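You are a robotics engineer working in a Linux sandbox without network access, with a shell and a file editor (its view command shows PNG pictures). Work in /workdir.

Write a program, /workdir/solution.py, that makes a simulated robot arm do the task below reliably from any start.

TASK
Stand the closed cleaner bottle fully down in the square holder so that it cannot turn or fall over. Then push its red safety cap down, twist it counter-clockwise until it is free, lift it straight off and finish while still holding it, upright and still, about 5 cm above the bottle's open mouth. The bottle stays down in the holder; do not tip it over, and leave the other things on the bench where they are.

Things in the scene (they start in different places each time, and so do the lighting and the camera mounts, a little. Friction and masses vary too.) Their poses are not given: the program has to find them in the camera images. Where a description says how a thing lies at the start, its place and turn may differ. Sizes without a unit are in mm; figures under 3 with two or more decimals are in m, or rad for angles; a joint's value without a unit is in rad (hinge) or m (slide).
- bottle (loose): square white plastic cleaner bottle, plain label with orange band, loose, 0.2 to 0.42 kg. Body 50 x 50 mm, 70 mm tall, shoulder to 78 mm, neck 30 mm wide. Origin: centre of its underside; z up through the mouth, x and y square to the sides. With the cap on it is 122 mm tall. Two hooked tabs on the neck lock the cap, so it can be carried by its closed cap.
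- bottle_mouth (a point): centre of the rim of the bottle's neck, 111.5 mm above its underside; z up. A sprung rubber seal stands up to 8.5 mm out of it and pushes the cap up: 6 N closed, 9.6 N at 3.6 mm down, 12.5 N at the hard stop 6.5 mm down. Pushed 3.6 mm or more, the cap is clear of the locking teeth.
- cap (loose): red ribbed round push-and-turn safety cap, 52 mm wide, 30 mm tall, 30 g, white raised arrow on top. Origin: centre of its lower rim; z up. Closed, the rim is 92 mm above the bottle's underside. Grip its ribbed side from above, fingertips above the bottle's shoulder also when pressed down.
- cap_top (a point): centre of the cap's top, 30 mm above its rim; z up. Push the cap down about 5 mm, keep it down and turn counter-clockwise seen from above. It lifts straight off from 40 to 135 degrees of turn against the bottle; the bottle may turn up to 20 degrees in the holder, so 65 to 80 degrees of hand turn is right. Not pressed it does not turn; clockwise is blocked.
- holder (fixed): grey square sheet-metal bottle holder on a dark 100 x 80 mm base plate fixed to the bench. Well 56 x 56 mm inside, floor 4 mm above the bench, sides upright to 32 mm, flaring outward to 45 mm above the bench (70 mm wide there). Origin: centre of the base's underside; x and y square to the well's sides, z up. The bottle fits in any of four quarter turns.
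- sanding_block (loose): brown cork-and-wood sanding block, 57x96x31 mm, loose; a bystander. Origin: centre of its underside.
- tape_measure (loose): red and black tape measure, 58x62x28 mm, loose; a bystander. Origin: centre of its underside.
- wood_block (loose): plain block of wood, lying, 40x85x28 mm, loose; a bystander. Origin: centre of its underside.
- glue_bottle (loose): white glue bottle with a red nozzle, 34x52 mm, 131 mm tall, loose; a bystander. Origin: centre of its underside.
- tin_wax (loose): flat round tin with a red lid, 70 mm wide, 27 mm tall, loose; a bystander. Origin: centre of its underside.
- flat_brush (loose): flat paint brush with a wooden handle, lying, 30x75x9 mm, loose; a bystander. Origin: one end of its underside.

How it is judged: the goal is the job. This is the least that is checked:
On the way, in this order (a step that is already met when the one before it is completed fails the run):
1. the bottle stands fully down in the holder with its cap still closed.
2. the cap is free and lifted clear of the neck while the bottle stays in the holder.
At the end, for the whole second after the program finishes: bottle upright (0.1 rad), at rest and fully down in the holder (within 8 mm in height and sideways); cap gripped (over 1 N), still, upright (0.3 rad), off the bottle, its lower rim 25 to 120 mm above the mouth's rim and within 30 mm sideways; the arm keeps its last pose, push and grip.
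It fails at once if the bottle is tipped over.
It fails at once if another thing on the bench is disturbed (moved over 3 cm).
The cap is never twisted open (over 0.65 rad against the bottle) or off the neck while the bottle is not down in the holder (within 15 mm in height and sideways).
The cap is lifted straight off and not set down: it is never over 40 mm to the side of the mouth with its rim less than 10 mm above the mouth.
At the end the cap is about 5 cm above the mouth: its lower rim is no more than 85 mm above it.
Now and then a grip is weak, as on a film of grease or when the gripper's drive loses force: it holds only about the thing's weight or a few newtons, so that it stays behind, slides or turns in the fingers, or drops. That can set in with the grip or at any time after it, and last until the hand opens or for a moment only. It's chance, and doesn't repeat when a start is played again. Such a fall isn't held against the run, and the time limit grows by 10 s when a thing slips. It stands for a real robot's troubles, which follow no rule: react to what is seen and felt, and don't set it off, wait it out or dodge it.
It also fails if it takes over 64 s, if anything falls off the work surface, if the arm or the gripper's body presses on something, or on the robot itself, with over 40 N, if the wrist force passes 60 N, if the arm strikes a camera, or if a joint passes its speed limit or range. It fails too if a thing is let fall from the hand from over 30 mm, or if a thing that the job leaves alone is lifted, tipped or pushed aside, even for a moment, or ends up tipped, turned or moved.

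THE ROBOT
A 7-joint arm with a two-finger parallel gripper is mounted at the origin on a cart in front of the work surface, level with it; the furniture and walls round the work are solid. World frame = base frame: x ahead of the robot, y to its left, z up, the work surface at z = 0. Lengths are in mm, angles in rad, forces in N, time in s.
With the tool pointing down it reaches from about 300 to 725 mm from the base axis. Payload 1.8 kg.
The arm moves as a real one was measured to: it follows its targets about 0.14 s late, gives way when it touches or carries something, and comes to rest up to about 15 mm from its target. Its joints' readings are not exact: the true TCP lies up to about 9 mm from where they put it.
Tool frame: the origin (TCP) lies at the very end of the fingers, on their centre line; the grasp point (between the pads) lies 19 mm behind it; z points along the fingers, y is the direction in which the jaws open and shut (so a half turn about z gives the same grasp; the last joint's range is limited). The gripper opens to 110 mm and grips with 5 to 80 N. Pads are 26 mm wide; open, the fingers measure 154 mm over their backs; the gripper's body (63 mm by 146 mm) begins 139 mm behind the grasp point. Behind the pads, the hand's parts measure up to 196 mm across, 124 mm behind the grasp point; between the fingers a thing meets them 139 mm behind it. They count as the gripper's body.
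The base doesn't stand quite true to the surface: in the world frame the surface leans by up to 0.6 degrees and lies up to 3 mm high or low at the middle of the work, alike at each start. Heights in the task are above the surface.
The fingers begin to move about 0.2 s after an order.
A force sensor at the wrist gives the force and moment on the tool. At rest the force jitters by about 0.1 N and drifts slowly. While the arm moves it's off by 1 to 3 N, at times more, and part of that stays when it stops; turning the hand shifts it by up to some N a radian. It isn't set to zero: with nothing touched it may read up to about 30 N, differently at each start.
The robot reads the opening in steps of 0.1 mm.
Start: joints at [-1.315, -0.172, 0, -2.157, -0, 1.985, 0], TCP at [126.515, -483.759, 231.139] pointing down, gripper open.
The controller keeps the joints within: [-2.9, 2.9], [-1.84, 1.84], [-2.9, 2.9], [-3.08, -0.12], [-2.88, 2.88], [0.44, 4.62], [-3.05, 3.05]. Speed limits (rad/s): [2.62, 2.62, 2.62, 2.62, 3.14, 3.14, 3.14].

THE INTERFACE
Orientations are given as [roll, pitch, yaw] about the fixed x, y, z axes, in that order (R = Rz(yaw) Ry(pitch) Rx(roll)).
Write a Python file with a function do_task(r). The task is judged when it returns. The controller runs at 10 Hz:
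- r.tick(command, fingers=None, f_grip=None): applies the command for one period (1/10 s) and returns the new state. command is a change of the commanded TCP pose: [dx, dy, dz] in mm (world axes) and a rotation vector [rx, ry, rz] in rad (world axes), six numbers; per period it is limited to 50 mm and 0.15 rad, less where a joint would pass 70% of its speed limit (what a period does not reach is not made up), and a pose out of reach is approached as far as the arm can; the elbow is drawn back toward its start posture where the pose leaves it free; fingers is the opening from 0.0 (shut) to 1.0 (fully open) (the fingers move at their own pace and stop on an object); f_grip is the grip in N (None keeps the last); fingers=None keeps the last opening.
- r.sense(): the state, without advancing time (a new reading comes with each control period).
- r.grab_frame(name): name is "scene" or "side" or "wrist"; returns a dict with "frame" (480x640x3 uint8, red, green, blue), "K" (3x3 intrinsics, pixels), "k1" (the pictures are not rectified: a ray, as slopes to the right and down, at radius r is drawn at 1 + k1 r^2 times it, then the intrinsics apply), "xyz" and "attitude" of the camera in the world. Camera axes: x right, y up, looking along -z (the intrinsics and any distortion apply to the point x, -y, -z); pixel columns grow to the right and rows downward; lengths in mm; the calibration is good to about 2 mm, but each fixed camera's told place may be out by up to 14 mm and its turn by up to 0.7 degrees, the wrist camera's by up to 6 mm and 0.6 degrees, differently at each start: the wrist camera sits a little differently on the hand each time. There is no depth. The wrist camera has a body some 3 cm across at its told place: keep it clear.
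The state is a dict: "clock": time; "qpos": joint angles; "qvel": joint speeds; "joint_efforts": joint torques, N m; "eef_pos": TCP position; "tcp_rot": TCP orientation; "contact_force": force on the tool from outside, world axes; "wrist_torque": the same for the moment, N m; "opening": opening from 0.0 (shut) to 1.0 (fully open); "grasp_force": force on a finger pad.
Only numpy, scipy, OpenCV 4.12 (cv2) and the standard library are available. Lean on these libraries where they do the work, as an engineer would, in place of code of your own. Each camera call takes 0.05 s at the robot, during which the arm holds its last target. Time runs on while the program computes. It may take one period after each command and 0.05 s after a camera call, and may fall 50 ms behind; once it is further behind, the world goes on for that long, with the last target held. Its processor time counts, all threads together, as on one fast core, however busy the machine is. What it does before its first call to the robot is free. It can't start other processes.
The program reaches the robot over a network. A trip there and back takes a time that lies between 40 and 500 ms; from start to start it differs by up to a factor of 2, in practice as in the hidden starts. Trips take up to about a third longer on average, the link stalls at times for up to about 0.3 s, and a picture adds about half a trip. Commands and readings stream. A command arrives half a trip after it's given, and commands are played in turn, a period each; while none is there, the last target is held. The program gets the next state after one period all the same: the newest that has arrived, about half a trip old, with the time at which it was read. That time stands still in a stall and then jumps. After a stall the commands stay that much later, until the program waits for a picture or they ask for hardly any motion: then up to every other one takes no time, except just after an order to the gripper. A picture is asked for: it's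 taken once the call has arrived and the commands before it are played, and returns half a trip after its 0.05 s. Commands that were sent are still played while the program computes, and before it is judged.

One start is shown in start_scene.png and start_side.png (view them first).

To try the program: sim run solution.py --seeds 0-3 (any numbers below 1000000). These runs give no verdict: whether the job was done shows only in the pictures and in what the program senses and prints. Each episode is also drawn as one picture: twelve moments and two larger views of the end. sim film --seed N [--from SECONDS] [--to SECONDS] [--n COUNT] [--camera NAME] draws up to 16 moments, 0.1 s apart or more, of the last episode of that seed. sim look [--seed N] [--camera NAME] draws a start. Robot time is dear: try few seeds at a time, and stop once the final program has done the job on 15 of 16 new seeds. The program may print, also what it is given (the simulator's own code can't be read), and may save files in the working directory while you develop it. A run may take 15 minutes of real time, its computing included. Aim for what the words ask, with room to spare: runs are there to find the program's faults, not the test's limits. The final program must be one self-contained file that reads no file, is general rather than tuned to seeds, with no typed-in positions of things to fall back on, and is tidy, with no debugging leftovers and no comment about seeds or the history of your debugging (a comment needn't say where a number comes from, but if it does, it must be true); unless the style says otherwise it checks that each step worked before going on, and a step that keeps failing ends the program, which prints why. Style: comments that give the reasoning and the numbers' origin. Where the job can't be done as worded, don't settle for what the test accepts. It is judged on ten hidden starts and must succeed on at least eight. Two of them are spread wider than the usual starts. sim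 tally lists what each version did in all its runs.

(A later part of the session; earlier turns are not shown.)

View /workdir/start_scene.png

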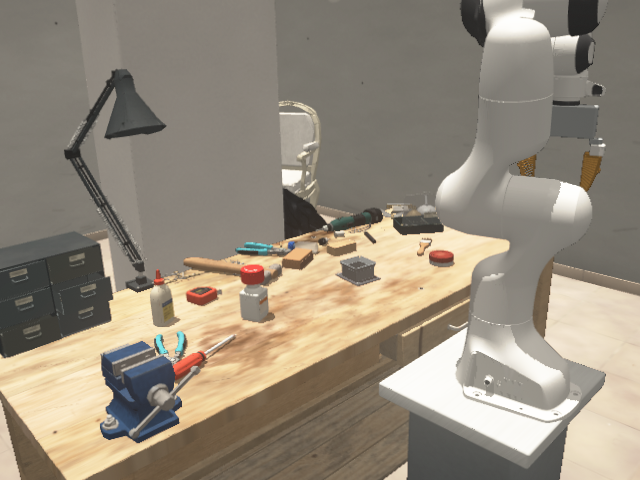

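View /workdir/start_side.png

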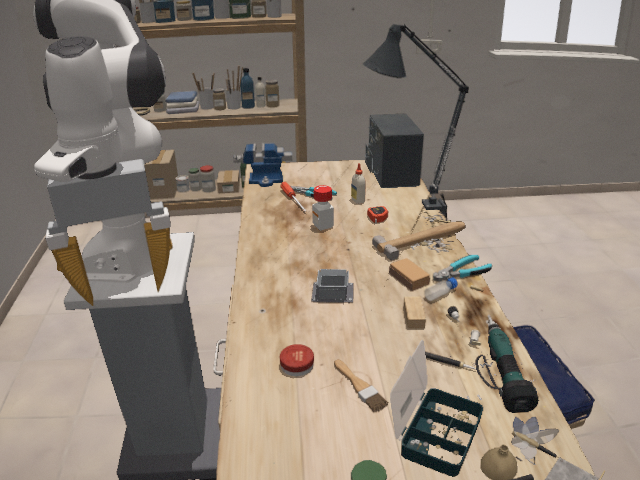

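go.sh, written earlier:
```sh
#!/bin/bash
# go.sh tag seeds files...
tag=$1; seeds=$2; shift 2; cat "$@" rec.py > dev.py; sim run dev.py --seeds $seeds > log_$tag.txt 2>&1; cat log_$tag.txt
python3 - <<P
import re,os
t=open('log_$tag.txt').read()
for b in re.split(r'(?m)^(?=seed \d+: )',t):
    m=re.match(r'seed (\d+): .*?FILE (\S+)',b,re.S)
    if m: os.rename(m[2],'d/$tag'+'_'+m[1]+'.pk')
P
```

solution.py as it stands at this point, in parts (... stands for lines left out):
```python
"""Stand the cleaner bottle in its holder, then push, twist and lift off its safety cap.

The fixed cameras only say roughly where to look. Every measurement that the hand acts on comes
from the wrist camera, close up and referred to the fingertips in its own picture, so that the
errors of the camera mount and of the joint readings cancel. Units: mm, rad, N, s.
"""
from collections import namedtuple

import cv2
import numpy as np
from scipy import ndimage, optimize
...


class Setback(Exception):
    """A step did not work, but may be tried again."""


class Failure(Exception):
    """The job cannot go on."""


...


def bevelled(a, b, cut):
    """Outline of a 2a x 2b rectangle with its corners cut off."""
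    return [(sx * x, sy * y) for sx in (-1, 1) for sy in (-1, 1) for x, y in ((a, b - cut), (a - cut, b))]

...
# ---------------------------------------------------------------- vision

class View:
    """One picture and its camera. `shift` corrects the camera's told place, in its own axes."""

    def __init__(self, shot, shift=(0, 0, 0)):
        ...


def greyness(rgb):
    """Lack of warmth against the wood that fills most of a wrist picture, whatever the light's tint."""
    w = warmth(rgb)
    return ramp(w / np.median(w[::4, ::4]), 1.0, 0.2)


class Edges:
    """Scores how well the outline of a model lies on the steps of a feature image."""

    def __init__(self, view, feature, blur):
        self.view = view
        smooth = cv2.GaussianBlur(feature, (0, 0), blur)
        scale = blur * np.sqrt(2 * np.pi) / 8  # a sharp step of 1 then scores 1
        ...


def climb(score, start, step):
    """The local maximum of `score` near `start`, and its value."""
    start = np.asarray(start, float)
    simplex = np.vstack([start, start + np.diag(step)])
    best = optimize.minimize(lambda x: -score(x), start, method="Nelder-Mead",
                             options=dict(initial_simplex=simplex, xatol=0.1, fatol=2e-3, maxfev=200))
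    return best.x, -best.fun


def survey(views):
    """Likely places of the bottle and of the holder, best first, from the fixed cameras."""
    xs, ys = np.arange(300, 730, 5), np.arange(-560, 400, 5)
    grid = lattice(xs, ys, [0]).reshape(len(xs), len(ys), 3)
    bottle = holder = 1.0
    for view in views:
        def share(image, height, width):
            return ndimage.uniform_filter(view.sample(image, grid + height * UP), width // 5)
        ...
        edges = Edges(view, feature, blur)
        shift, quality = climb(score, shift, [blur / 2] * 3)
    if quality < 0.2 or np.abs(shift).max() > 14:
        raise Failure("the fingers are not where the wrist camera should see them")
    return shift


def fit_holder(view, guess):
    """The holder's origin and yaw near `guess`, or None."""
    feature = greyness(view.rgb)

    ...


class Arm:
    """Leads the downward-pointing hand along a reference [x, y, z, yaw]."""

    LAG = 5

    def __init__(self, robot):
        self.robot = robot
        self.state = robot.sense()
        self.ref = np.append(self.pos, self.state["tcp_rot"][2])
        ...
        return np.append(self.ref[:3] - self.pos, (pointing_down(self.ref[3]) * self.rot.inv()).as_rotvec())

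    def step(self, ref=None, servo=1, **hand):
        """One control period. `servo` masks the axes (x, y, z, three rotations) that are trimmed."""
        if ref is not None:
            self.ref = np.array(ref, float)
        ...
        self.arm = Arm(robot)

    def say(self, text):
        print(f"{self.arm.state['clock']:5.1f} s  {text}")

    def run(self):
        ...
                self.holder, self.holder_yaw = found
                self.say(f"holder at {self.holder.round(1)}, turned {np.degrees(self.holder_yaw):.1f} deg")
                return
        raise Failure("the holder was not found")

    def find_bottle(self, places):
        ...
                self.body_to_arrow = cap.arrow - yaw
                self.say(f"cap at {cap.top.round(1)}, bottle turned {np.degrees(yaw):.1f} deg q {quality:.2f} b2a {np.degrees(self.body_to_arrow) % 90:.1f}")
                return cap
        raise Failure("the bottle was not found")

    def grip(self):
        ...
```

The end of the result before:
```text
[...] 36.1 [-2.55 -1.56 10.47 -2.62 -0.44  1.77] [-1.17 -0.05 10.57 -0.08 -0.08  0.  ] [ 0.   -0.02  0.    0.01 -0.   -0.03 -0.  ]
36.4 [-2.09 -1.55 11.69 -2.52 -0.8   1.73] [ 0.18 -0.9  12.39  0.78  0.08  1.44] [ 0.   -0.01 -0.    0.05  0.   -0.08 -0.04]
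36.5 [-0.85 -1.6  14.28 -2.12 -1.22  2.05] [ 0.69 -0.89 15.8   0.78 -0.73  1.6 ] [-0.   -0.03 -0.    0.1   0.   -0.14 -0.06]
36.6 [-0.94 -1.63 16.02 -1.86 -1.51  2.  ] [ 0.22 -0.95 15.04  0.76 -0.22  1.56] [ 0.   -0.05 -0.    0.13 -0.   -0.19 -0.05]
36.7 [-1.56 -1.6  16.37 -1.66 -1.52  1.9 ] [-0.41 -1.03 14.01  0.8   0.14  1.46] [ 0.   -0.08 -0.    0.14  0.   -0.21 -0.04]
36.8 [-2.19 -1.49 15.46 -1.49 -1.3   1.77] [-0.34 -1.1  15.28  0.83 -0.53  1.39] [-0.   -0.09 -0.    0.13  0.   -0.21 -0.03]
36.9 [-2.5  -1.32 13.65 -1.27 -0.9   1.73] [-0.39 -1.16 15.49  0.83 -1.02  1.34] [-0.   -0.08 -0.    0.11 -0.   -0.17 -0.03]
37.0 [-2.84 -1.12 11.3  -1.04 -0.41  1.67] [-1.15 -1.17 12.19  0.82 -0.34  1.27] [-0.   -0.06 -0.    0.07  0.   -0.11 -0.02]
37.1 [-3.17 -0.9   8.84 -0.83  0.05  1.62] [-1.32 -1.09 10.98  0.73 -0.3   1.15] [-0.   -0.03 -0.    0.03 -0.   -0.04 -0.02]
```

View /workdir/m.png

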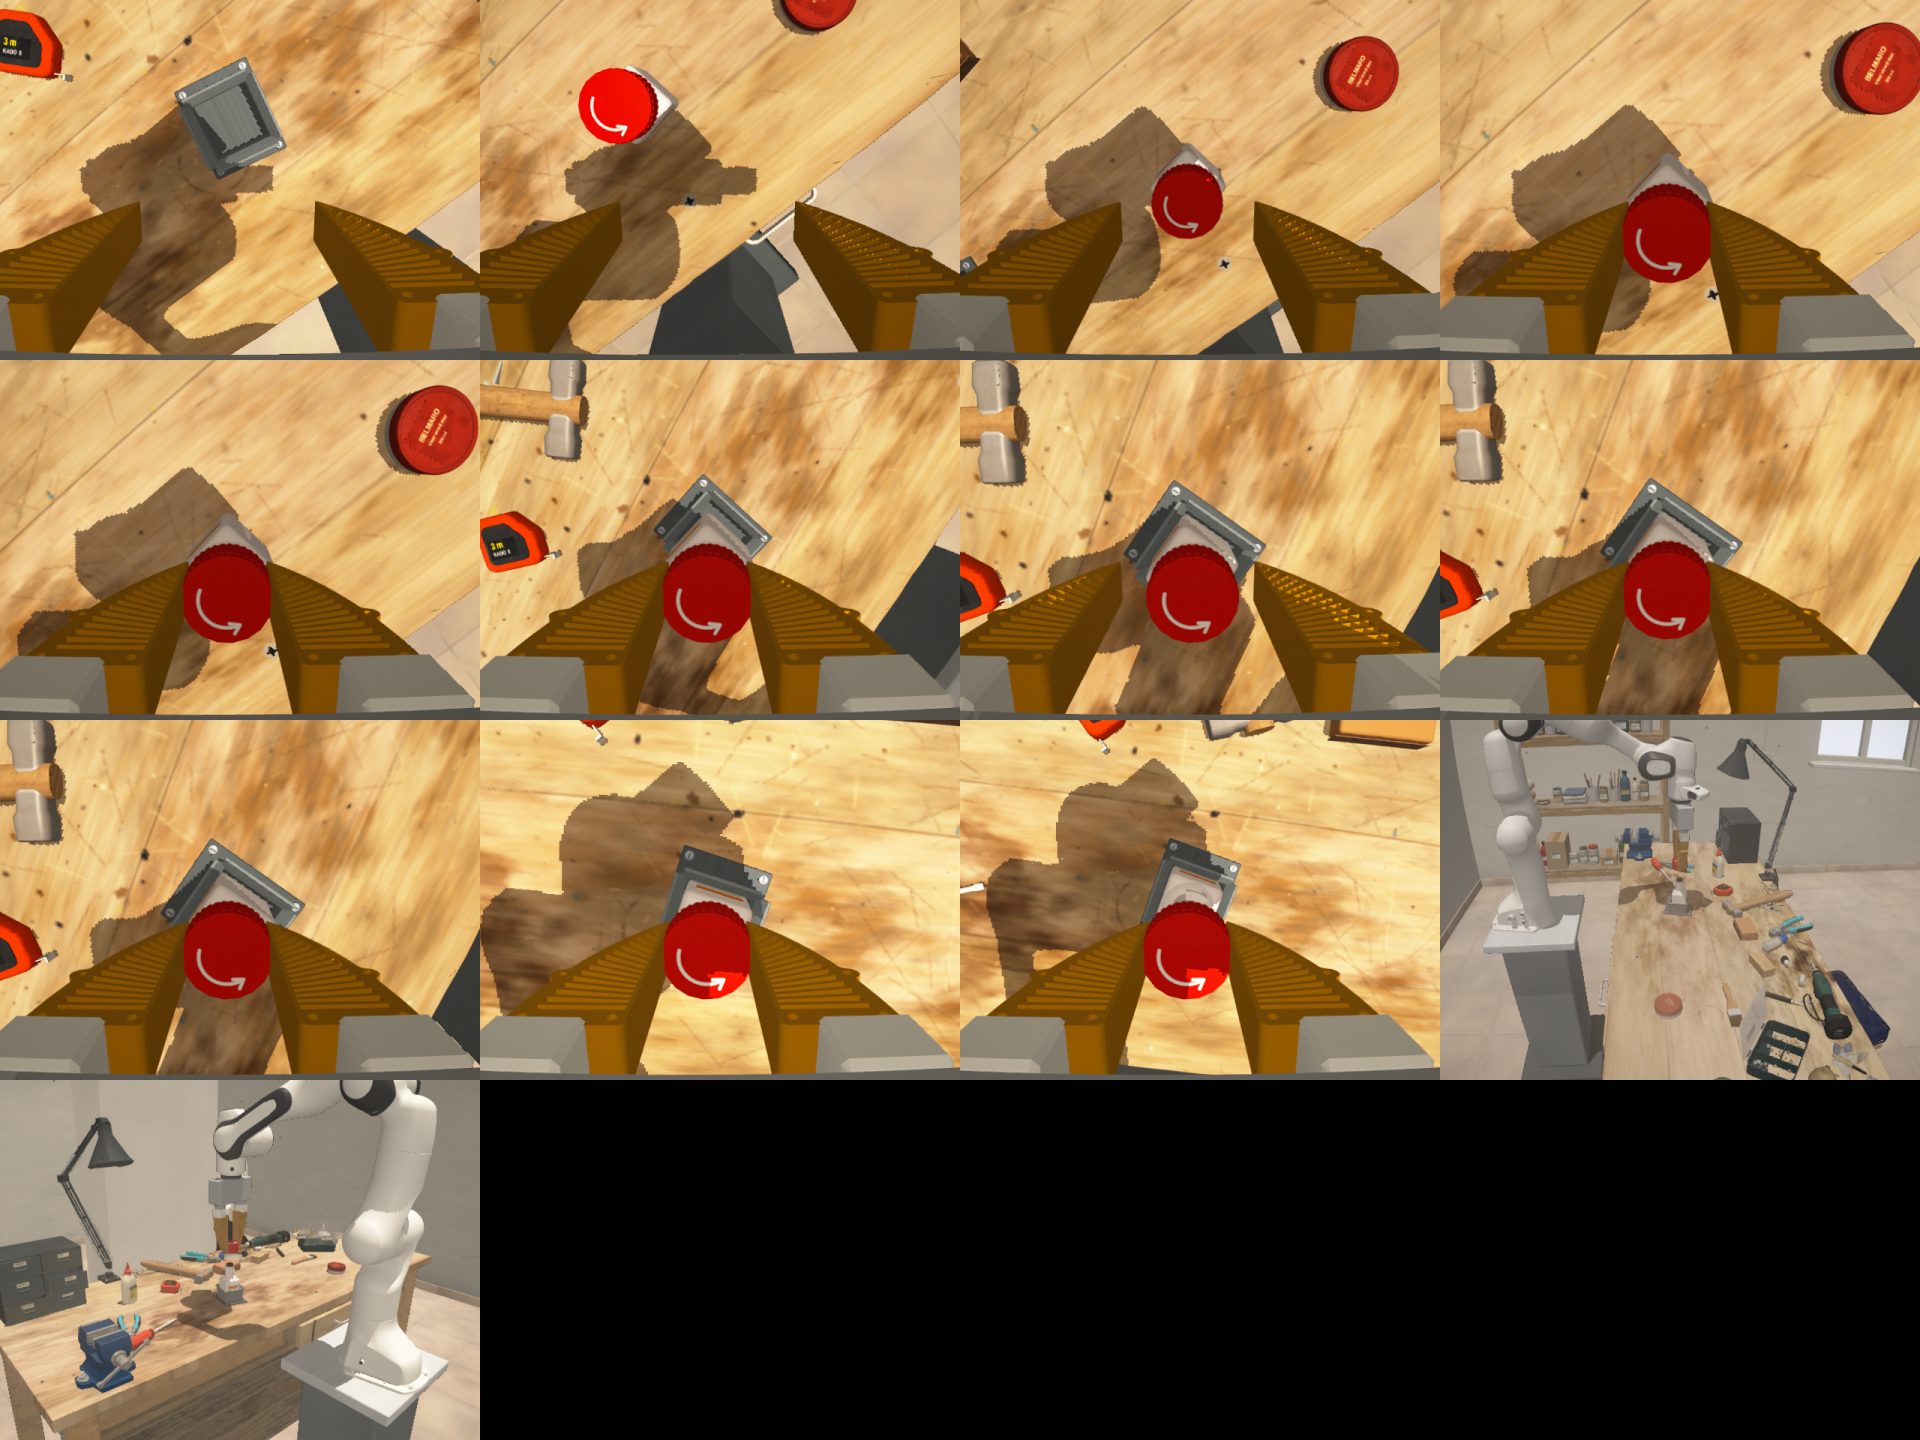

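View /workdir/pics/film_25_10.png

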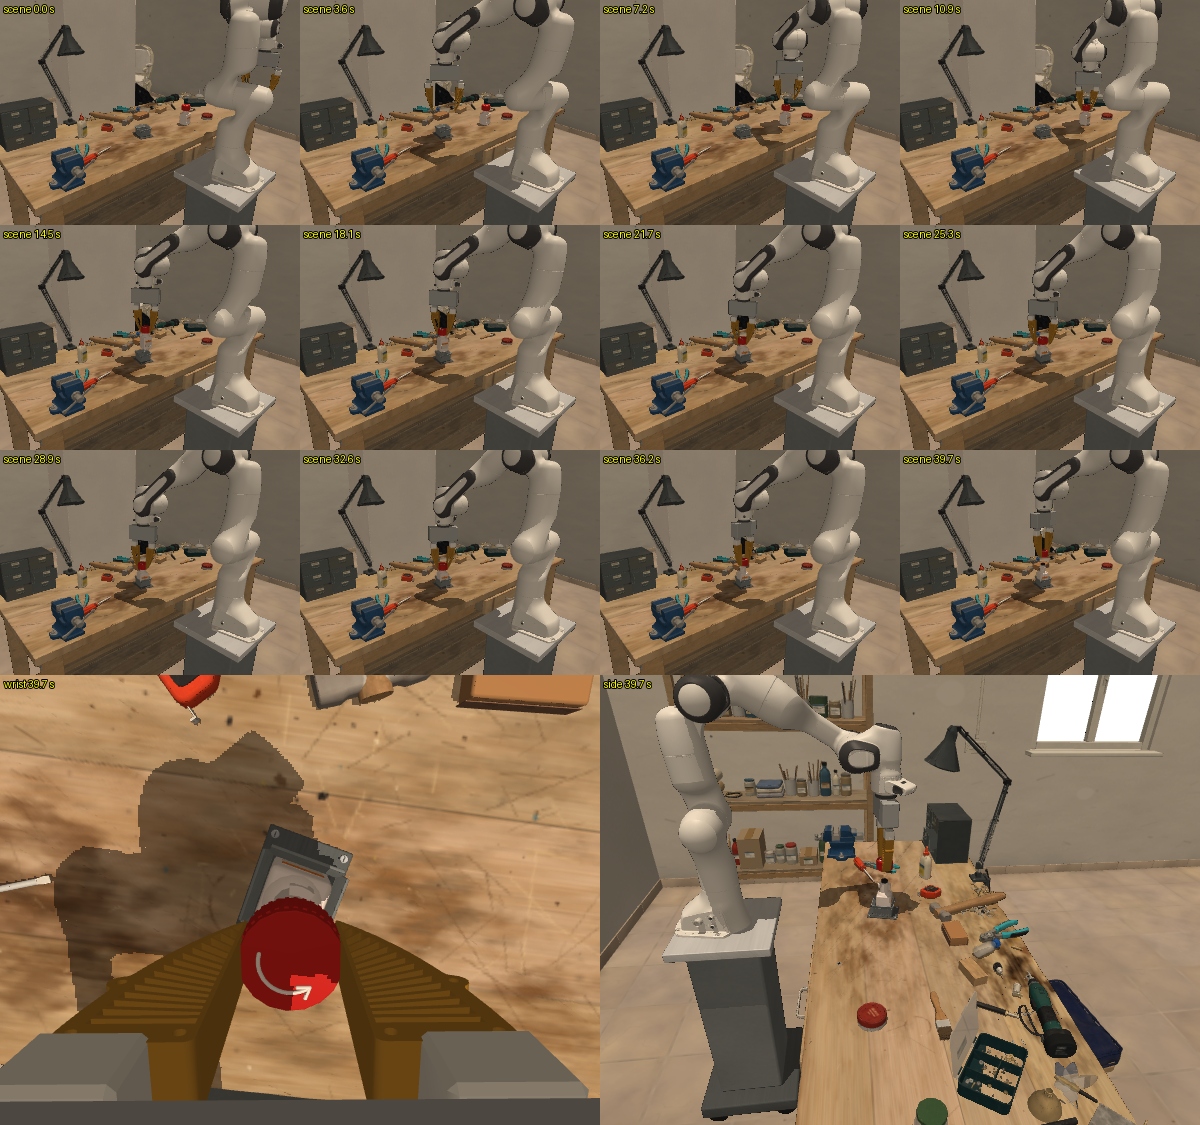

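```bash
cd /workdir; cat > solution.py <<'E'
"""Stand the cleaner bottle in its holder, then push, twist and lift off its safety cap.

The fixed cameras only say roughly where to look. Everything the hand acts on is measured close up
with the wrist camera and referred to the fingertips in its own picture, so that the errors of the
camera mount and of the joint readings largely cancel. Each step is checked by sight or by feel;
after a slip the hand lets go, looks again and takes a new grip.

Units: mm, rad, N, s. Heights are in the arm's own reading of the world frame.
"""
from collections import namedtuple

import cv2
import numpy as np
from scipy import ndimage, optimize
from scipy.spatial.transform import Rotation

# Sizes from the task description.
CAP_RADIUS, CAP_HEIGHT = 26.0, 30.0
BOTTLE_HEIGHT, MOUTH_HEIGHT, BODY_HEIGHT = 122.0, 111.5, 70.0
WELL_FLOOR, HOLDER_HEIGHT = 4.0, 45.0
STROKE = 110.0

# Fingertips this far below the cap's top cover its side and, with the cap at its hard stop,
# are still 122 - 6.5 - 28 - 78 = 9.5 mm above the shoulder.
GRIP_DEPTH = 28.0
GRIP_FORCE = 50.0   # two pads carry the seal's 12.5 N down to a friction of 0.125
OPEN = 80 / STROKE  # 14 mm of room on each side of the cap, yet narrow among the bystanders
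SLIP = 4.0          # a shift in the fingers well above the 1 mm or so by which the cap's fits differ
TRAVEL_HEIGHT = 170.0  # fingertips clear the tallest loose thing (131 mm) despite the arm's errors
# The bottle's underside clears the holder even if the cap slides to the very ends of the fingers.
CARRY_LIFT = HOLDER_HEIGHT + GRIP_DEPTH + 3
PRESS = 5.5             # hand travel for about 5 mm at the cap: the pads give a little
TWIST = np.radians(75)  # within the 65 to 80 degrees asked for
FREE = np.radians(64)   # 40 degrees against the bottle, 20 that the bottle may turn, and a margin
FINAL_LIFT = 50 + MOUTH_HEIGHT - (BOTTLE_HEIGHT - CAP_HEIGHT)  # from closed to rim 50 mm over the mouth
# The cap is round, so the hand's yaw is free. These keep the wrist camera ahead of the hand or to
# its right, away from the lamp at the far left, and the last joint far from its limits.
PICK_YAW, TWIST_YAW = -0.7, -1.2
TRIES = 4

UP = np.array([0.0, 0.0, 1.0])


class Setback(Exception):
    """A step did not work, but may be tried again."""


class Failure(Exception):
    """The job cannot go on."""


def wrap(angle, period=2 * np.pi):
    return (angle + period / 2) % period - period / 2


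def turned(points, yaw):
    return Rotation.from_euler("z", yaw).apply(points)


def sideways(a, b):
    return np.linalg.norm(a[:2] - b[:2])


def lattice(*axes):
    return np.stack(np.meshgrid(*axes, indexing="ij"), -1).reshape(-1, len(axes)).astype(float)


# ---------------------------------------------------------------- shapes, as corners of convex parts

def prism(outline, z0, z1):
    return np.array([[x, y, z] for z in (z0, z1) for x, y in outline], float)


def bevelled(a, b, cut):
    """Outline of a 2a x 2b rectangle with its corners cut off."""
    return [(sx * x, sy * y) for sx in (-1, 1) for sy in (-1, 1) for x, y in ((a, b - cut), (a - cut, b))]


# Main sizes are the task's; bevels, sheet thickness and the fingers' taper are read off pictures.
# The cap and the body have their origin at the top of the closed cap.
CAP = prism([(CAP_RADIUS * np.cos(a), CAP_RADIUS * np.sin(a)) for a in np.arange(32) * np.pi / 16], -CAP_HEIGHT, 0)
BODY = prism(bevelled(25, 25, 4), 4 - BOTTLE_HEIGHT, BODY_HEIGHT - 2 - BOTTLE_HEIGHT)
HOLDER = [prism(bevelled(50, 40, 1), 0, 3), prism(bevelled(36.5, 36.5, 7), HOLDER_HEIGHT - 1, HOLDER_HEIGHT)]
FINGERS = [np.array([[x, side * (STROKE / 2 + y), z] for x in (-13, 13) for y, z in ((0, 0), (0, -30), (14, -30))])
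           for side in (-1, 1)]  # the last 30 mm of the open fingers, in the tool frame


# ---------------------------------------------------------------- vision

class View:
    """One picture and its camera. `shift` corrects the camera's told place, in its own axes."""

    def __init__(self, shot, shift=(0, 0, 0)):
        self.rgb = np.asarray(shot["frame"], np.float32)
        self.K, self.k1 = np.asarray(shot["K"], float), shot["k1"]
        # Columns: the camera's right, down and forward, in the world.
        self.R = Rotation.from_euler("xyz", shot["attitude"]).as_matrix() * [1, -1, -1]
        self.origin = shot["xyz"] + self.R @ shift

    def project(self, points):
        q = (points - self.origin) @ self.R
        slope = q[..., :2] / q[..., 2:]
        slope = slope * (1 + self.k1 * (slope ** 2).sum(-1, keepdims=True))
        return slope * self.K.diagonal()[:2] + self.K[:2, 2]

    def sample(self, image, points):
        return sample(image, self.project(points))


def sample(image, uv):
    return ndimage.map_coordinates(image, [uv[..., 1], uv[..., 0]], order=1)


def ramp(x, zero, one):
    return np.clip((x - zero) / (one - zero), 0, 1)


def redness(rgb):
    """1 on pure red, 0 on orange and brown (green above blue). A ratio, so shadows do not count."""
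    r, g, b = cv2.split(rgb)
    return ramp((r - g - 1.5 * np.abs(g - b)) / (r + 10), 0.08, 0.25)


def warmth(rgb):
    """High on wood, lit or shaded; low on the grey holder and the white bottle."""
    r, _, b = cv2.split(rgb)
    return (r - b) / (r + b + 10)


def greyness(rgb):
    """Lack of warmth against the wood that fills most of a wrist picture, whatever the light's tint."""
    w = warmth(rgb)
    return ramp(w / np.median(w[::4, ::4]), 1.0, 0.2)


class Edges:
    """Scores how well the outline of a model lies on the steps of a feature image.

    A wide blur pulls the model in from afar; a narrow one then places it precisely.
    """

    def __init__(self, view, feature, blur):
        self.view = view
        smooth = cv2.GaussianBlur(feature, (0, 0), blur)
        scale = blur * np.sqrt(2 * np.pi) / 8  # a sharp step of height 1 then scores about 1
        self.dx, self.dy = (cv2.Sobel(smooth, -1, *d, scale=scale) for d in ((1, 0), (0, 1)))

    def score(self, parts, covers=(), per_side=10):
        """Mean inward step along the joint outline of `parts`, where `covers` do not hide it."""
        hulls = [self.hull(p) for p in (*parts, *covers)]
        along = ((np.arange(per_side) + 0.5) / per_side)[:, None]
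        total, length = 0.0, 1e-9
        for corner, side in hulls[:len(parts)]:
            at = (corner[:, None] + side[:, None] * along).reshape(-1, 2)
            step = np.repeat(side, per_side, axis=0)
            for other, edge in hulls:
                if other is not corner:
                    rel = at[:, None] - other
                    outside = (edge[:, 0] * rel[..., 1] - edge[:, 1] * rel[..., 0]).min(1) < 0
                    at, step = at[outside], step[outside]
            total += sample(self.dy, at) @ step[:, 0] - sample(self.dx, at) @ step[:, 1]
            length += np.hypot(*step.T).sum()
        return total / length

    def hull(self, points):
        uv = self.view.project(points)
        corner = uv[cv2.convexHull(uv.astype(np.float32), returnPoints=False)[:, 0]]
        return corner, np.roll(corner, -1, 0) - corner


def climb(score, start, step):
    """The local maximum of `score` near `start`, and its value."""
    start = np.asarray(start, float)
    simplex = np.vstack([start, start + np.diag(step)])
    best = optimize.minimize(lambda x: -score(x), start, method="Nelder-Mead",
                             options=dict(initial_simplex=simplex, xatol=0.1, fatol=2e-3, maxfev=200))
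    return best.x, -best.fun


def survey(views):
    """Likely places of the bottle and of the holder, best first, from the fixed cameras.

    Each place within reach is tried in both pictures. Only the bottle shows red 107 mm up with white
    below it from both sides: the red tin and the tape measure are low, the glue's nozzle is thin.
    """
    cell = 5
    xs, ys = np.arange(300, 730, cell), np.arange(-560, 400, cell)
    grid = lattice(xs, ys, [0]).reshape(len(xs), len(ys), 3)
    bottle = holder = 1.0
    for view in views:
        def share(image, height, width):
            return ndimage.uniform_filter(view.sample(image, grid + height * UP), width // cell)

        w, light = warmth(view.rgb), view.rgb.sum(-1)
        grey = ramp(w / np.median(view.sample(w, grid)), 0.75, 0.45) * ramp(w, -0.15, -0.08)  # not blue
        dark = ramp(light / np.median(view.sample(light, grid)), 1.0, 0.85)
        red = share(redness(view.rgb), BOTTLE_HEIGHT - CAP_HEIGHT / 2, 45)
        # The blur spans the cameras' mounting errors; the 0.05 keeps a place that one cannot see.
        bottle = bottle * (0.05 + ndimage.gaussian_filter(red * (0.3 + share(grey, 45, 35)), 2))
        holder = holder * (0.05 + ndimage.gaussian_filter(share(grey * dark, 20, 75) * (1 - red / 2), 2))

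    def peaks(score):
        top = (score == ndimage.maximum_filter(score, 17)) & (score > 0.2 * score.max())
        return list(grid[top][np.argsort(-score[top])[:3]])

    return peaks(bottle), peaks(holder)


def fit_fingers(view, pos, rot):
    """The shift of the wrist camera that puts the open fingers where it sees them."""
    feature = -np.log(view.rgb[..., 2] + 30)  # the orange fingers hold almost no blue
    fingers = [rot.apply(f) + pos for f in FINGERS]

    def score(shift):
        return edges.score([f - view.R @ shift for f in fingers])

    # The mount's 6 mm and its 0.6 degrees over the 233 mm to the fingertips add up to about 9 mm.
    edges = Edges(view, feature, 4)
    shift = max(lattice(range(-9, 10, 3), range(-9, 10, 3), (-2, 4)), key=score)
    for blur in (3, 1.2):
        edges = Edges(view, feature, blur)
        shift, quality = climb(score, shift, [blur / 2] * 3)
    if quality < 0.2 or np.abs(shift).max() > 14:
        raise Failure("the fingers are not where the wrist camera should see them")
    return shift


def fit_holder(view, guess):
    """The holder's origin and yaw near `guess`, or None."""
    feature = greyness(view.rgb)

    def score(x):  # the yaw is scaled to mm at the plate's end, to match the other unknowns
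        return edges.score([turned(p, x[3] / 50) + x[:3] for p in HOLDER])

    near = guess + lattice(range(-44, 45, 4), range(-44, 45, 4), [HOLDER_HEIGHT / 2])
    width = int(85 * view.K[0, 0] / view.origin[2])
    centre = near[np.argmax(view.sample(cv2.blur(feature, (width, width)), near))]
    edges = Edges(view, feature, 5)
    on_bench = [climb(lambda x: score([x[0], x[1], 0, x[2]]), [*centre[:2], 50 * yaw], [5, 5, 5])
                for yaw in np.arange(6) * np.pi / 6]
    x = np.insert(max(on_bench, key=lambda fit: fit[1])[0], 2, 0)
    for blur in (2.5, 1.2):
        edges = Edges(view, feature, blur)
        x, quality = climb(score, x, [blur, blur, 2 * blur, blur])
    # A clear view scores 0.6 to 0.7; half of that allows for clutter against the outline.
    return (x[:3], x[3] / 50) if quality > 0.33 and abs(x[2]) < 25 else None


# top: centre of the cap's top; arrow: the cap's yaw; offset: top less the TCP, in world axes.
Cap = namedtuple("Cap", "top arrow offset")


def fit_cap(view, guess, reach):
    """Top and arrow direction of the upright cap within `reach` of `guess`, or None.

    The outline's size gives the distance: 1 mm changes it by about half a pixel.
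    """
    feature = redness(view.rgb)

    def score(top):
        return edges.score([CAP + top], per_side=3)

    edges = Edges(view, feature, 7)
    offsets = np.linspace(-reach, reach, 3 + 2 * int(reach / 12))
    top = max(guess + lattice(offsets, offsets, [-20, 0, 20]), key=score)
    for blur in (6, 1.2):
        edges = Edges(view, feature, blur)
        top, quality = climb(score, top, [blur, blur, 2 * blur])

    spots = lattice(np.arange(-22, 22.1, 0.5), np.arange(-22, 22.1, 0.5), [0])
    spots = spots[np.linalg.norm(spots, axis=1) < 22]
    pale = view.sample(view.rgb[..., 1] / (view.rgb[..., 0] + 1), top + spots)
    white = ramp(pale - np.median(pale), 0.2, 0.5)
    centre = white @ spots / (white.sum() + 1e-9)
    # The arrow covers about 8 % of this disc and lies about 12 mm off centre; that tells it from
    # the tin's lettering. The outline scores about 0.8, or 0.65 between the fingers.
    if quality < 0.35 or not 0.025 < white.mean() < 0.2 or np.linalg.norm(centre) < 7:
        return None
    # The arrow's long axis does not depend on the fitted centre; its side of the cap gives the sign.
    x, y, _ = (spots - centre).T
    normal = np.arctan2(white @ (2 * x * y), white @ (x * x - y * y)) / 2 + np.pi / 2
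    bearing = np.arctan2(centre[1], centre[0])
    return top, bearing + wrap(normal - bearing, np.pi)


def fit_body(view, top):
    """The fit's quality and the yaw (modulo a quarter turn) of the square body below the cap."""
    feature = greyness(view.rgb)

    def score(x):  # a sideways shift allows for the error of the cap's fit; the yaw is scaled to mm
        return edges.score([turned(BODY, x[2] / 30) + top + [x[0], x[1], 0]], covers=[CAP * 1.05 + top])

    edges = Edges(view, feature, 2.5)
    x = max(lattice([0], [0], 30 * np.radians(np.arange(0, 90, 5))), key=score)
    for blur in (2.5, 1.2):
        edges = Edges(view, feature, blur)
        x, quality = climb(score, x, [1, 1, 1])
    return quality, x[2] / 30


# ---------------------------------------------------------------- motion

def pointing_down(yaw):
    return Rotation.from_euler("xyz", [np.pi, 0, yaw])


class Arm:
    """Leads the downward-pointing hand along a reference [x, y, z, yaw].

    The arm is soft (about 1 N/mm) and its joints stick, so it stops some mm short. A trim, added
    to the reference, is learnt from the readings on every axis whose reference stands still.
    `servo` masks the six axes; in contact they are left untrimmed so that the arm can give way.
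    """

    LAG = 5  # periods from a command to its effect in the readings: the link plus the arm's 0.14 s
    MAX_TRIM = np.array([20, 20, 20, 0.03, 0.03, 0.04])

    def __init__(self, robot):
        self.robot = robot
        self.state = robot.sense()
        self.sent = self.pos, self.rot
        self.fresh, self.speed = True, 0.0
        self.relax()

    @property
    def pos(self):
        return np.array(self.state["eef_pos"], float)

    @property
    def rot(self):
        return Rotation.from_euler("xyz", self.state["tcp_rot"])

    @property
    def force(self):
        return np.array(self.state["contact_force"], float)

    @property
    def gap(self):
        return self.state["opening"] * STROKE

    def relax(self):
        """Aim at where the hand is, which ends any push."""
        self.ref, self.trim = np.append(self.pos, self.state["tcp_rot"][2]), np.zeros(6)
        self.past = [(self.ref, self.trim)] * self.LAG

    def error(self):
        return np.append(self.ref[:3] - self.pos, (pointing_down(self.ref[3]) * self.rot.inv()).as_rotvec())

    def step(self, ref=None, servo=1, **hand):
        """One control period."""
        if ref is not None:
            self.ref = np.array(ref, float)
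        pos = self.ref[:3] + self.trim[:3]
        rot = Rotation.from_rotvec(self.trim[3:]) * pointing_down(self.ref[3])
        clock, was = self.state["clock"], self.pos
        self.state = self.robot.tick([*(pos - self.sent[0]), *(rot * self.sent[1].inv()).as_rotvec()], **hand)
        self.sent = pos, rot
        self.past = self.past[1:] + [(self.ref, self.trim)]
        self.fresh = self.state["clock"] > clock  # in a stall of the link the reading is an old one
        if not self.fresh:
            return
        self.speed = np.linalg.norm(self.pos - was) / (self.state["clock"] - clock)
        span = np.ptp([ref for ref, _ in self.past], axis=0)
        if span[:2].max() > 40:  # under way to another place, where the old trim does not hold
            self.trim = self.trim * 0.85
            return
        quiet = np.array([*(span[:3] < 3), True, True, span[3] < 0.02])
        # The error belongs to the trim sent LAG periods ago; counting from that one avoids overshoot.
        wanted = self.error() + self.past[1][1]
        self.trim = np.clip(self.trim + 0.3 * quiet * servo * (wanted - self.trim), -self.MAX_TRIM, self.MAX_TRIM)

    def move(self, pos, yaw=None, speed=300.0, turn_rate=0.9, arc=False, watch=None, **options):
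        """A smooth move at a mean `speed`, straight or in an `arc` round the base.

        `watch` is called each period and may raise. The peak speed is 1.5 times the mean, so the
        defaults stay within the controller's 50 mm and 0.15 rad a period.
        """
        start = self.ref
        goal = np.append(pos, start[3] if yaw is None else yaw)
        u = np.linspace(0, 1, 21)
        path = start + u[:, None] * (goal - start)
        if arc:
            a, b = complex(*start[:2]), complex(*goal[:2])
            xy = a * (b / a) ** u
            path[:, 0], path[:, 1] = xy.real, xy.imag
        length = len(u) * np.linalg.norm(np.diff(path[:, :3], axis=0), axis=1).max()
        duration = max(length / speed, abs(goal[3] - start[3]) / turn_rate, np.sqrt(6 * length / 1200))  # 1.2 m/s2
        for t in np.linspace(0, 1, int(duration * 10) + 2)[1:]:
            self.step([np.interp(t * t * (3 - 2 * t), u, axis) for axis in path.T], **options)
            if watch:
                watch()

    def wait(self, periods, **options):
        """Hold the reference; returns the mean force meanwhile."""
        forces = []
        for _ in range(periods):
            self.step(**options)
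            forces.append(self.force)
        return np.mean(forces, axis=0)

    def settle(self, tolerance, periods=14, watch=None):
        """Wait until the hand is slow and near its reference, or for as long as that is worth."""
        for _ in range(periods):
            self.step()
            if watch:
                watch()
            error = np.abs(self.error())
            # A tilt counts by how far it swings the bottle's foot, some 90 mm below the fingertips.
            if self.fresh and self.speed < 3 * tolerance and max(*error[:3], *(90 * error[3:])) < tolerance:
                return


# ---------------------------------------------------------------- the job

class Job:
    def __init__(self, robot):
        self.robot = robot
        self.arm = Arm(robot)
        self.shift = self.tcp_in_camera = None  # the wrist camera's mount
        self.holder = self.holder_yaw = None
        self.seat = None           # where the closed cap's top will be with the bottle fully down
        self.body_to_arrow = None  # the arrow's angle on the bottle, which gives its yaw in the hand
        self.twist = TWIST

    def say(self, text):
        print(f"{self.arm.state['clock']:5.1f} s  {text}")

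    def run(self):
        bottles, holders = self.survey()
        self.calibrate()
        self.find_holder(holders)
        cap = self.measure_bottle(bottles)
        closed = self.repeat("standing the bottle in the holder", self.seat_bottle, cap)
        self.repeat("taking the cap off", lambda cap: self.remove_cap(cap, closed), closed)
        self.say("done: the cap is held above the open bottle")

    def repeat(self, name, step, cap):
        """Run `step` on the cap; after a setback let go, find the cap again and start the step anew."""
        for tries_left in reversed(range(TRIES)):
            try:
                return step(cap)
            except Setback as reason:
                self.say(f"{name}: {reason}")
                if not tries_left:
                    self.arm.relax()
                    self.arm.step()
                    raise Failure(f"{name} failed {TRIES} times; last, {reason}") from None
                cap = self.recover()

    # ------------------------------------------------------------ looking

    def survey(self):
        return survey([View(self.robot.grab_frame(name)) for name in ("side", "scene")])

    def calibrate(self):
        """Refer the wrist camera to the fingers, at rest and fully open as they are at the start."""
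        view = View(self.robot.grab_frame("wrist"))
        self.shift = fit_fingers(view, self.arm.pos, self.arm.rot)
        self.tcp_in_camera = (self.arm.pos - view.origin) @ view.R - self.shift

    def look(self):
        return View(self.robot.grab_frame("wrist"), self.shift)

    def see_cap(self, guess=None, reach=10, view=None):
        """The cap near `guess` (by default between the fingers), or None."""
        view = view or self.look()
        tcp = view.origin + view.R @ self.tcp_in_camera  # at the very moment of the picture
        found = fit_cap(view, tcp + GRIP_DEPTH * UP if guess is None else guess, reach)
        return found and Cap(*found, found[0] - tcp)

    def need_cap(self, guess=None):
        cap = self.see_cap(guess)
        if not cap:
            raise Setback("the cap is not where it should be")
        return cap

    def find_holder(self, places):
        for place in places:
            # Nearly the pose in which the bottle goes in, so the joints' errors are the same in both.
            self.arm.move(place + turned([-25, 0, TRAVEL_HEIGHT], PICK_YAW), PICK_YAW, speed=325, arc=True)
            self.arm.wait(3)
            found = fit_holder(self.look(), place)
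            if found:
                self.holder, self.holder_yaw = found
                self.say(f"holder at {self.holder.round(1)}, turned {np.degrees(self.holder_yaw) % 90:.0f} deg")
                return
        raise Failure("the holder was not found")

    def views_of_bottle(self, place, height=TRAVEL_HEIGHT):
        """Yields the cap and the picture from each side of `place`, where the body shows beside the cap."""
        spots = [place + turned([-40, side, height], PICK_YAW) for side in (-80, 80)]
        for spot in sorted(spots, key=lambda p: abs(np.hypot(*p[:2]) - 510)):  # the middle of the arm's reach
            self.arm.move(spot, PICK_YAW, arc=True)
            self.arm.wait(3)
            view = self.look()
            cap = self.see_cap(place + BOTTLE_HEIGHT * UP, 48, view)
            # Lower than this it is not on a standing bottle; higher up, the bottle may be on the holder.
            if not cap or not -25 < cap.top[2] - BOTTLE_HEIGHT < HOLDER_HEIGHT + 15:
                return
            yield cap, view

    def measure_bottle(self, places):
        for place in places:
            for cap, view in self.views_of_bottle(place):
                quality, yaw = fit_body(view, cap.top)
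                if quality > 0.2:  # a clear view scores 0.4 or more
                    self.body_to_arrow = cap.arrow - yaw
                    # Two measures of the bench's height: under the bottle and under the holder.
                    bench = (cap.top[2] - BOTTLE_HEIGHT + self.holder[2]) / 2
                    self.seat = np.append(self.holder[:2], bench + WELL_FLOOR + BOTTLE_HEIGHT)
                    self.say(f"cap at {cap.top.round(1)}, bottle turned {np.degrees(yaw) % 90:.0f} deg")
                    return cap
        raise Failure("the bottle was not found")

    def recover(self):
        """Let go and find the cap again: under the hand, then nearby, then with the fixed cameras."""
        arm = self.arm
        place = arm.pos * [1, 1, 0]
        self.let_go()
        cap = self.see_cap(np.append(arm.pos[:2], self.seat[2]), 24)
        if cap:
            return cap
        height = TRAVEL_HEIGHT + 20  # clears a bottle that has landed on the holder's rim
        arm.move([*arm.ref[:2], height], speed=150)
        for cap, _ in self.views_of_bottle(place, height):
            return cap
        for place in self.survey()[0]:
            for cap, _ in self.views_of_bottle(place, height):
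                return cap
        raise Failure("no standing bottle with its cap on is to be seen; it or the cap may have fallen over")

    # ------------------------------------------------------------ gripping

    def let_go(self):
        arm = self.arm
        arm.wait(2, servo=0)  # lets the readings catch up with the last commands
        arm.relax()
        for _ in range(15):
            arm.step(fingers=OPEN, servo=0)
            if arm.gap > OPEN * STROKE - 6:
                return
        raise Failure("the fingers do not open")

    def grip(self, cap, yaw):
        """Put the fingers round the cap and close them. Returns the cap as it then sits between them."""
        arm = self.arm
        if arm.pos[2] > cap.top[2] - 10 or sideways(arm.pos, cap.top) > 10:
            above = cap.top[2] + 25
            if arm.ref[2] < above:
                arm.move([*arm.ref[:2], above], speed=100)
            arm.move([*cap.top[:2], above], yaw, fingers=OPEN)
            arm.settle(3)
            cap = self.need_cap(cap.top)
        zero = arm.force

        def watch():  # well above the sensor's 3 N of error in motion
            if arm.force[2] - zero[2] > 10:
                arm.move(arm.pos + 25 * UP)
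                raise Setback("a finger came down on something")

        arm.move(cap.top - GRIP_DEPTH * UP, yaw, speed=70, watch=watch)
        arm.settle(2, watch=watch)
        self.unloaded = arm.wait(3, fingers=0.0, f_grip=GRIP_FORCE, servo=0)  # the fingers start 0.2 s late
        for _ in range(12):
            gap = arm.gap
            arm.step(servo=0)
            if arm.fresh and arm.gap < 2 * CAP_RADIUS + 4 and abs(arm.gap - gap) < 0.3:
                break
        self.check_holding()
        cap = self.need_cap()
        if not self.firm():
            raise Setback("the grip is weak")
        if np.linalg.norm(cap.offset - GRIP_DEPTH * UP) > 7:
            raise Setback("the cap sits badly in the fingers")
        return cap

    def firm(self):
        return self.arm.state["grasp_force"] > GRIP_FORCE / 3

    def check_holding(self):
        if not 2 * CAP_RADIUS - 10 < self.arm.gap < 2 * CAP_RADIUS + 6:  # the pads sink in about 3.5 mm
            raise Setback("the cap is not in the fingers")

    def lower(self, z):
        """Lower what the hand holds until it rests on something or the TCP reaches `z`."""
        arm = self.arm
        zero = arm.wait(2, servo=0)
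        for _ in range(50):
            if arm.pos[2] < z + 2 or arm.force[2] - zero[2] > 5:
                return
            arm.step(arm.ref - [0, 0, np.clip((arm.pos[2] - z) / 8, 1.5, 4), 0], servo=[1, 1, 0, 1, 1, 1])

    # ------------------------------------------------------------ the bottle into the holder

    def seat_bottle(self, cap):
        self.pick(cap)
        self.insert()
        # Letting go shows that the bottle stands by itself, and allows a centred grip for the twist.
        self.let_go()
        cap = self.need_cap(self.seat)
        miss = cap.top - self.seat
        # The well leaves 3 mm of play; a bottle caught on the flare is at least 28 mm too high.
        if np.linalg.norm(miss[:2]) > 9 or abs(miss[2]) > 8:
            raise Setback(f"the bottle is not down in the well (off by {miss.round(1)})")
        self.say(f"the bottle stands in the holder (off by {miss.round(1)})")
        return cap

    def pick(self, cap):
        """Grip the cap and lift a little, to see that the bottle comes along before it can fall far."""
        arm = self.arm
        gripped = self.grip(cap, PICK_YAW)
        arm.relax()
        arm.move(arm.ref[:3] + 22 * UP, speed=50, servo=0)  # the arm's give takes about half of this
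        arm.wait(3, servo=0)
        self.held = self.need_cap()
        if gripped.offset[2] - self.held.offset[2] > SLIP or not self.firm():
            self.lower(gripped.top[2] - self.held.offset[2])
            raise Setback("the bottle slips in the fingers")
        self.say("the bottle is lifted")

    def squaring_turn(self, cap):
        return wrap(self.holder_yaw - (cap.arrow - self.body_to_arrow), np.pi / 2)

    def insert(self):
        arm = self.arm
        carry = self.seat[2] - WELL_FLOOR + CARRY_LIFT - GRIP_DEPTH
        arm.move([*arm.ref[:2], carry + 5], speed=100, watch=self.check_holding)  # 5 mm for the sag under load
        arm.move([*(self.seat - self.held.offset)[:2], carry], arm.ref[3] + self.squaring_turn(self.held),
                 speed=200, watch=self.check_holding)
        for _ in range(3):
            arm.settle(2.5, watch=self.check_holding)
            # Aim by how the cap sits in the hand now: it may have slid or turned on the way.
            cap = self.need_cap()
            goal = self.seat - cap.offset
            arm.move([*goal[:2], arm.ref[2]], arm.state["tcp_rot"][2] + self.squaring_turn(cap))
            arm.move(goal + (HOLDER_HEIGHT + 6) * UP, speed=60, watch=self.check_holding)
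            arm.settle(2, periods=10, watch=self.check_holding)
            if self.feel_for_floor(goal[2]):
                return
            self.say("the bottle caught on the holder; aiming again")
            arm.relax()
            arm.move([*goal[:2], carry], speed=80, watch=self.check_holding)
        raise Failure("the bottle keeps catching on the holder")

    def feel_for_floor(self, z):
        """Lower the bottle into the well. False if it is stopped well above the TCP height `z`."""
        arm = self.arm
        zero = arm.wait(2)
        for _ in range(70):
            self.check_holding()
            push, left = arm.force - zero, arm.pos[2] - z
            # 5 N is more than the bottle weighs, so the floor has it; far past `z`, the fingers slide.
            if left < 8 and push[2] > 5 or left < -9:
                return True
            if push[2] > 12:
                break
            # Follow the flare's sideways push, beyond the sensor's noise. Slow down before the floor.
            give = 0.25 * (push[:2] - np.clip(push[:2], -2, 2))
            down = 0 if not arm.fresh else 4 if left > 24 and push[2] < 5 else 1.6
            arm.step(arm.ref + [*give, -down, 0], servo=[0, 0, 0, 1, 1, 0])
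        return False

    # ------------------------------------------------------------ the cap off the bottle

    def remove_cap(self, cap, closed):
        """`closed` is the cap as it was seen on the seated bottle, before any push or turn."""
        if sideways(cap.top, self.seat) > 15:
            raise Failure("the cap is no longer on a bottle in the holder")
        gripped = self.grip(cap, TWIST_YAW)
        # The TCP height at which this grip has the cap at its closed height. The arm's reading is
        # finer than the camera's, so the camera only corrects for a cap that is no longer there.
        level = self.arm.pos[2] - (cap.top[2] - closed.top[2])
        if wrap(cap.arrow - closed.arrow) < self.twist - (TWIST - FREE):
            self.press(level)
            self.turn(self.twist - wrap(gripped.arrow - closed.arrow), closed)
        self.lift_off(gripped, level, closed)

    def press(self, level):
        arm = self.arm
        for _ in range(50):
            # Against the seal the hand follows about a third of what is commanded. Stopping 0.6 mm
            # early allows for the commands that are still under way.
            left = arm.pos[2] - (level - PRESS)
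            if left < 0.6 or arm.force[2] - self.unloaded[2] > 16:  # 16 N: on the hard stop
                break
            arm.step(arm.ref - [0, 0, arm.fresh * np.clip(0.4 * left, 0.4, 1.8), 0], servo=0)
        arm.wait(2, servo=0)
        push = arm.wait(3, servo=0)[2] - self.unloaded[2]
        self.say(f"the cap is pressed {level - arm.pos[2]:.1f} mm with {push:.1f} N")
        if push < 8.5:  # 9.6 N clears the teeth, less 1 N for the sensor
            raise Setback("the fingers slide down the cap")

    def turn(self, angle, closed):
        arm = self.arm
        z, torque = arm.pos[2], arm.state["wrist_torque"][2]
        before = arm.force[2]

        def watch():
            if arm.pos[2] < z - SLIP:
                raise Setback("the fingers slide down the cap")
            if abs(arm.state["wrist_torque"][2] - torque) > 1.0:  # a pressed cap takes under 0.1 N m
                raise Setback("the cap does not turn")

        arm.move(arm.ref[:3], arm.ref[3] + angle, turn_rate=0.7, servo=0, watch=watch)
        arm.wait(4, servo=0)
        after = arm.wait(2, servo=0)[2]
        watch()
        # The push is as before, so any change in the reading is the sensor's shift with the turn.
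        self.unloaded = self.unloaded + (after - before) * UP
        # The arrow shows what the cap has done, whatever the hand has.
        done = wrap(self.need_cap().arrow - closed.arrow)
        self.say(f"the cap is turned {np.degrees(done):.0f} deg")
        if done < self.twist - (TWIST - FREE):
            raise Setback("the fingers turned on the cap")

    def lift_off(self, gripped, level, closed):
        arm = self.arm
        upright = [1, 1, 0, 1, 1, 1]
        # First a few mm only: a cap that is still hooked then shows by the bottle's weight (2 N or
        # more) while the bottle is still deep in the well.
        arm.relax()
        arm.move([*arm.ref[:2], level + 11], speed=20, servo=upright, watch=self.check_holding)
        arm.wait(3, servo=upright)
        weight = self.unloaded[2] - arm.wait(3, servo=upright)[2]
        self.say(f"the cap is raised {arm.pos[2] - level:.1f} mm and weighs {weight:.1f} N")
        if weight > 1.8:
            self.lower(level)
            self.twist = min(self.twist + np.radians(15), np.radians(110))  # it is free up to 135
            raise Setback("the bottle comes up with the cap")

        cap = gripped
        for _ in range(3):
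            target = closed.top + FINAL_LIFT * UP
            arm.move([*arm.ref[:2], target[2] - cap.offset[2]], speed=50, watch=self.check_holding)
            arm.settle(2.5, watch=self.check_holding)
            arm.wait(3, servo=0)
            last, cap = cap, self.need_cap()
            self.check_holding()
            if not self.firm() or cap.offset[2] < GRIP_DEPTH / 2:
                break
            if abs(cap.offset[2] - last.offset[2]) < SLIP and np.linalg.norm(cap.top - target) < 12:
                self.say(f"the cap's rim is {50 + cap.top[2] - target[2]:.0f} mm above the mouth "
                         f"and {sideways(cap.top, target):.0f} mm to its side")
                return
        # Such a grip will not last: put the cap back on the neck and take it anew.
        arm.move([*(closed.top - cap.offset)[:2], arm.ref[2]])
        self.lower(closed.top[2] + 3 - cap.offset[2])
        raise Setback("the cap slips in the fingers")


def do_task(r):
    try:
        Job(r).run()
    except Failure as reason:
        print("Stopped:", reason)
E
./go.sh b 11,21,23 solution.py
```

```text
seed 11: ran (32.49 s, 0.19 s of it while the program computed)
  peaks (forces smoothed over 0.04 s; joint_speed as a share of its limit): {'wrist_N': 11.16, 'joint_speed': 0.34}
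  printed:
      3.8 s  holder at [481.  164.4   4.4], turned 71 deg
      5.9 s  cap at [ 591.6 -103.1  125.4], bottle turned 78 deg
     11.0 s  the bottle is lifted
     19.5 s  the bottle stands in the holder (off by [-1.1  2.7 -1.5])
     23.9 s  the cap is pressed 5.4 mm with 10.3 N
     26.4 s  the cap is turned 73 deg
     28.1 s  the cap is raised 2.6 mm and weighs 0.9 N
     30.9 s  the cap's rim is 49 mm above the mouth and 1 mm to its side
     30.9 s  done: the cap is held above the open bottle
    FILE d/r_4921bc25.pk
seed 21: ran (35.21 s, 0.21 s of it while the program computed)
  peaks (forces smoothed over 0.04 s; joint_speed as a share of its limit): {'wrist_N': 10.51, 'joint_speed': 0.31}
  printed:
      4.7 s  holder at [689.6 183.4   3.9], turned 74 deg
      6.6 s  cap at [533.9 -64.  126.2], bottle turned 75 deg
     12.7 s  the bottle is lifted
     21.7 s  the bottle stands in the holder (off by [-2.9 -1.3 -0. ])
     26.4 s  the cap is pressed 5.3 mm with 10.2 N
     28.9 s  the cap is turned 73 deg
     30.7 s  the cap is raised 5.6 mm and weighs 0.3 N
     33.5 s  the cap's rim is 49 mm above the mouth and 4 mm to its side
     33.5 s  done: the cap is held above the open bottle
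    FILE d/r_625c9088.pk
seed 23: ran (35.93 s, 0.28 s of it while the program computed)
  peaks (forces smoothed over 0.04 s; joint_speed as a share of its limit): {'wrist_N': 11.01, 'joint_speed': 0.31}
  printed:
      4.5 s  holder at [619.  206.1   3.3], turned 75 deg
      6.7 s  cap at [ 673.3 -168.7  126.1], bottle turned 89 deg
     13.3 s  the bottle is lifted
     22.9 s  the bottle stands in the holder (off by [ 1.  -2.6 -0.6])
     27.3 s  the cap is pressed 5.3 mm with 10.3 N
     29.8 s  the cap is turned 73 deg
     31.6 s  the cap is raised 2.5 mm and weighs 0.5 N
     34.2 s  the cap's rim is 49 mm above the mouth and 1 mm to its side
     34.2 s  done: the cap is held above the open bottle
    FILE d/r_bed13971.pk
seed 11 drawn, picture: /workdir/pics/film_28_11.png
seed 21 drawn, picture: /workdir/pics/film_28_21.png
seed 23 drawn, picture: /workdir/pics/film_28_23.png
3 run
```

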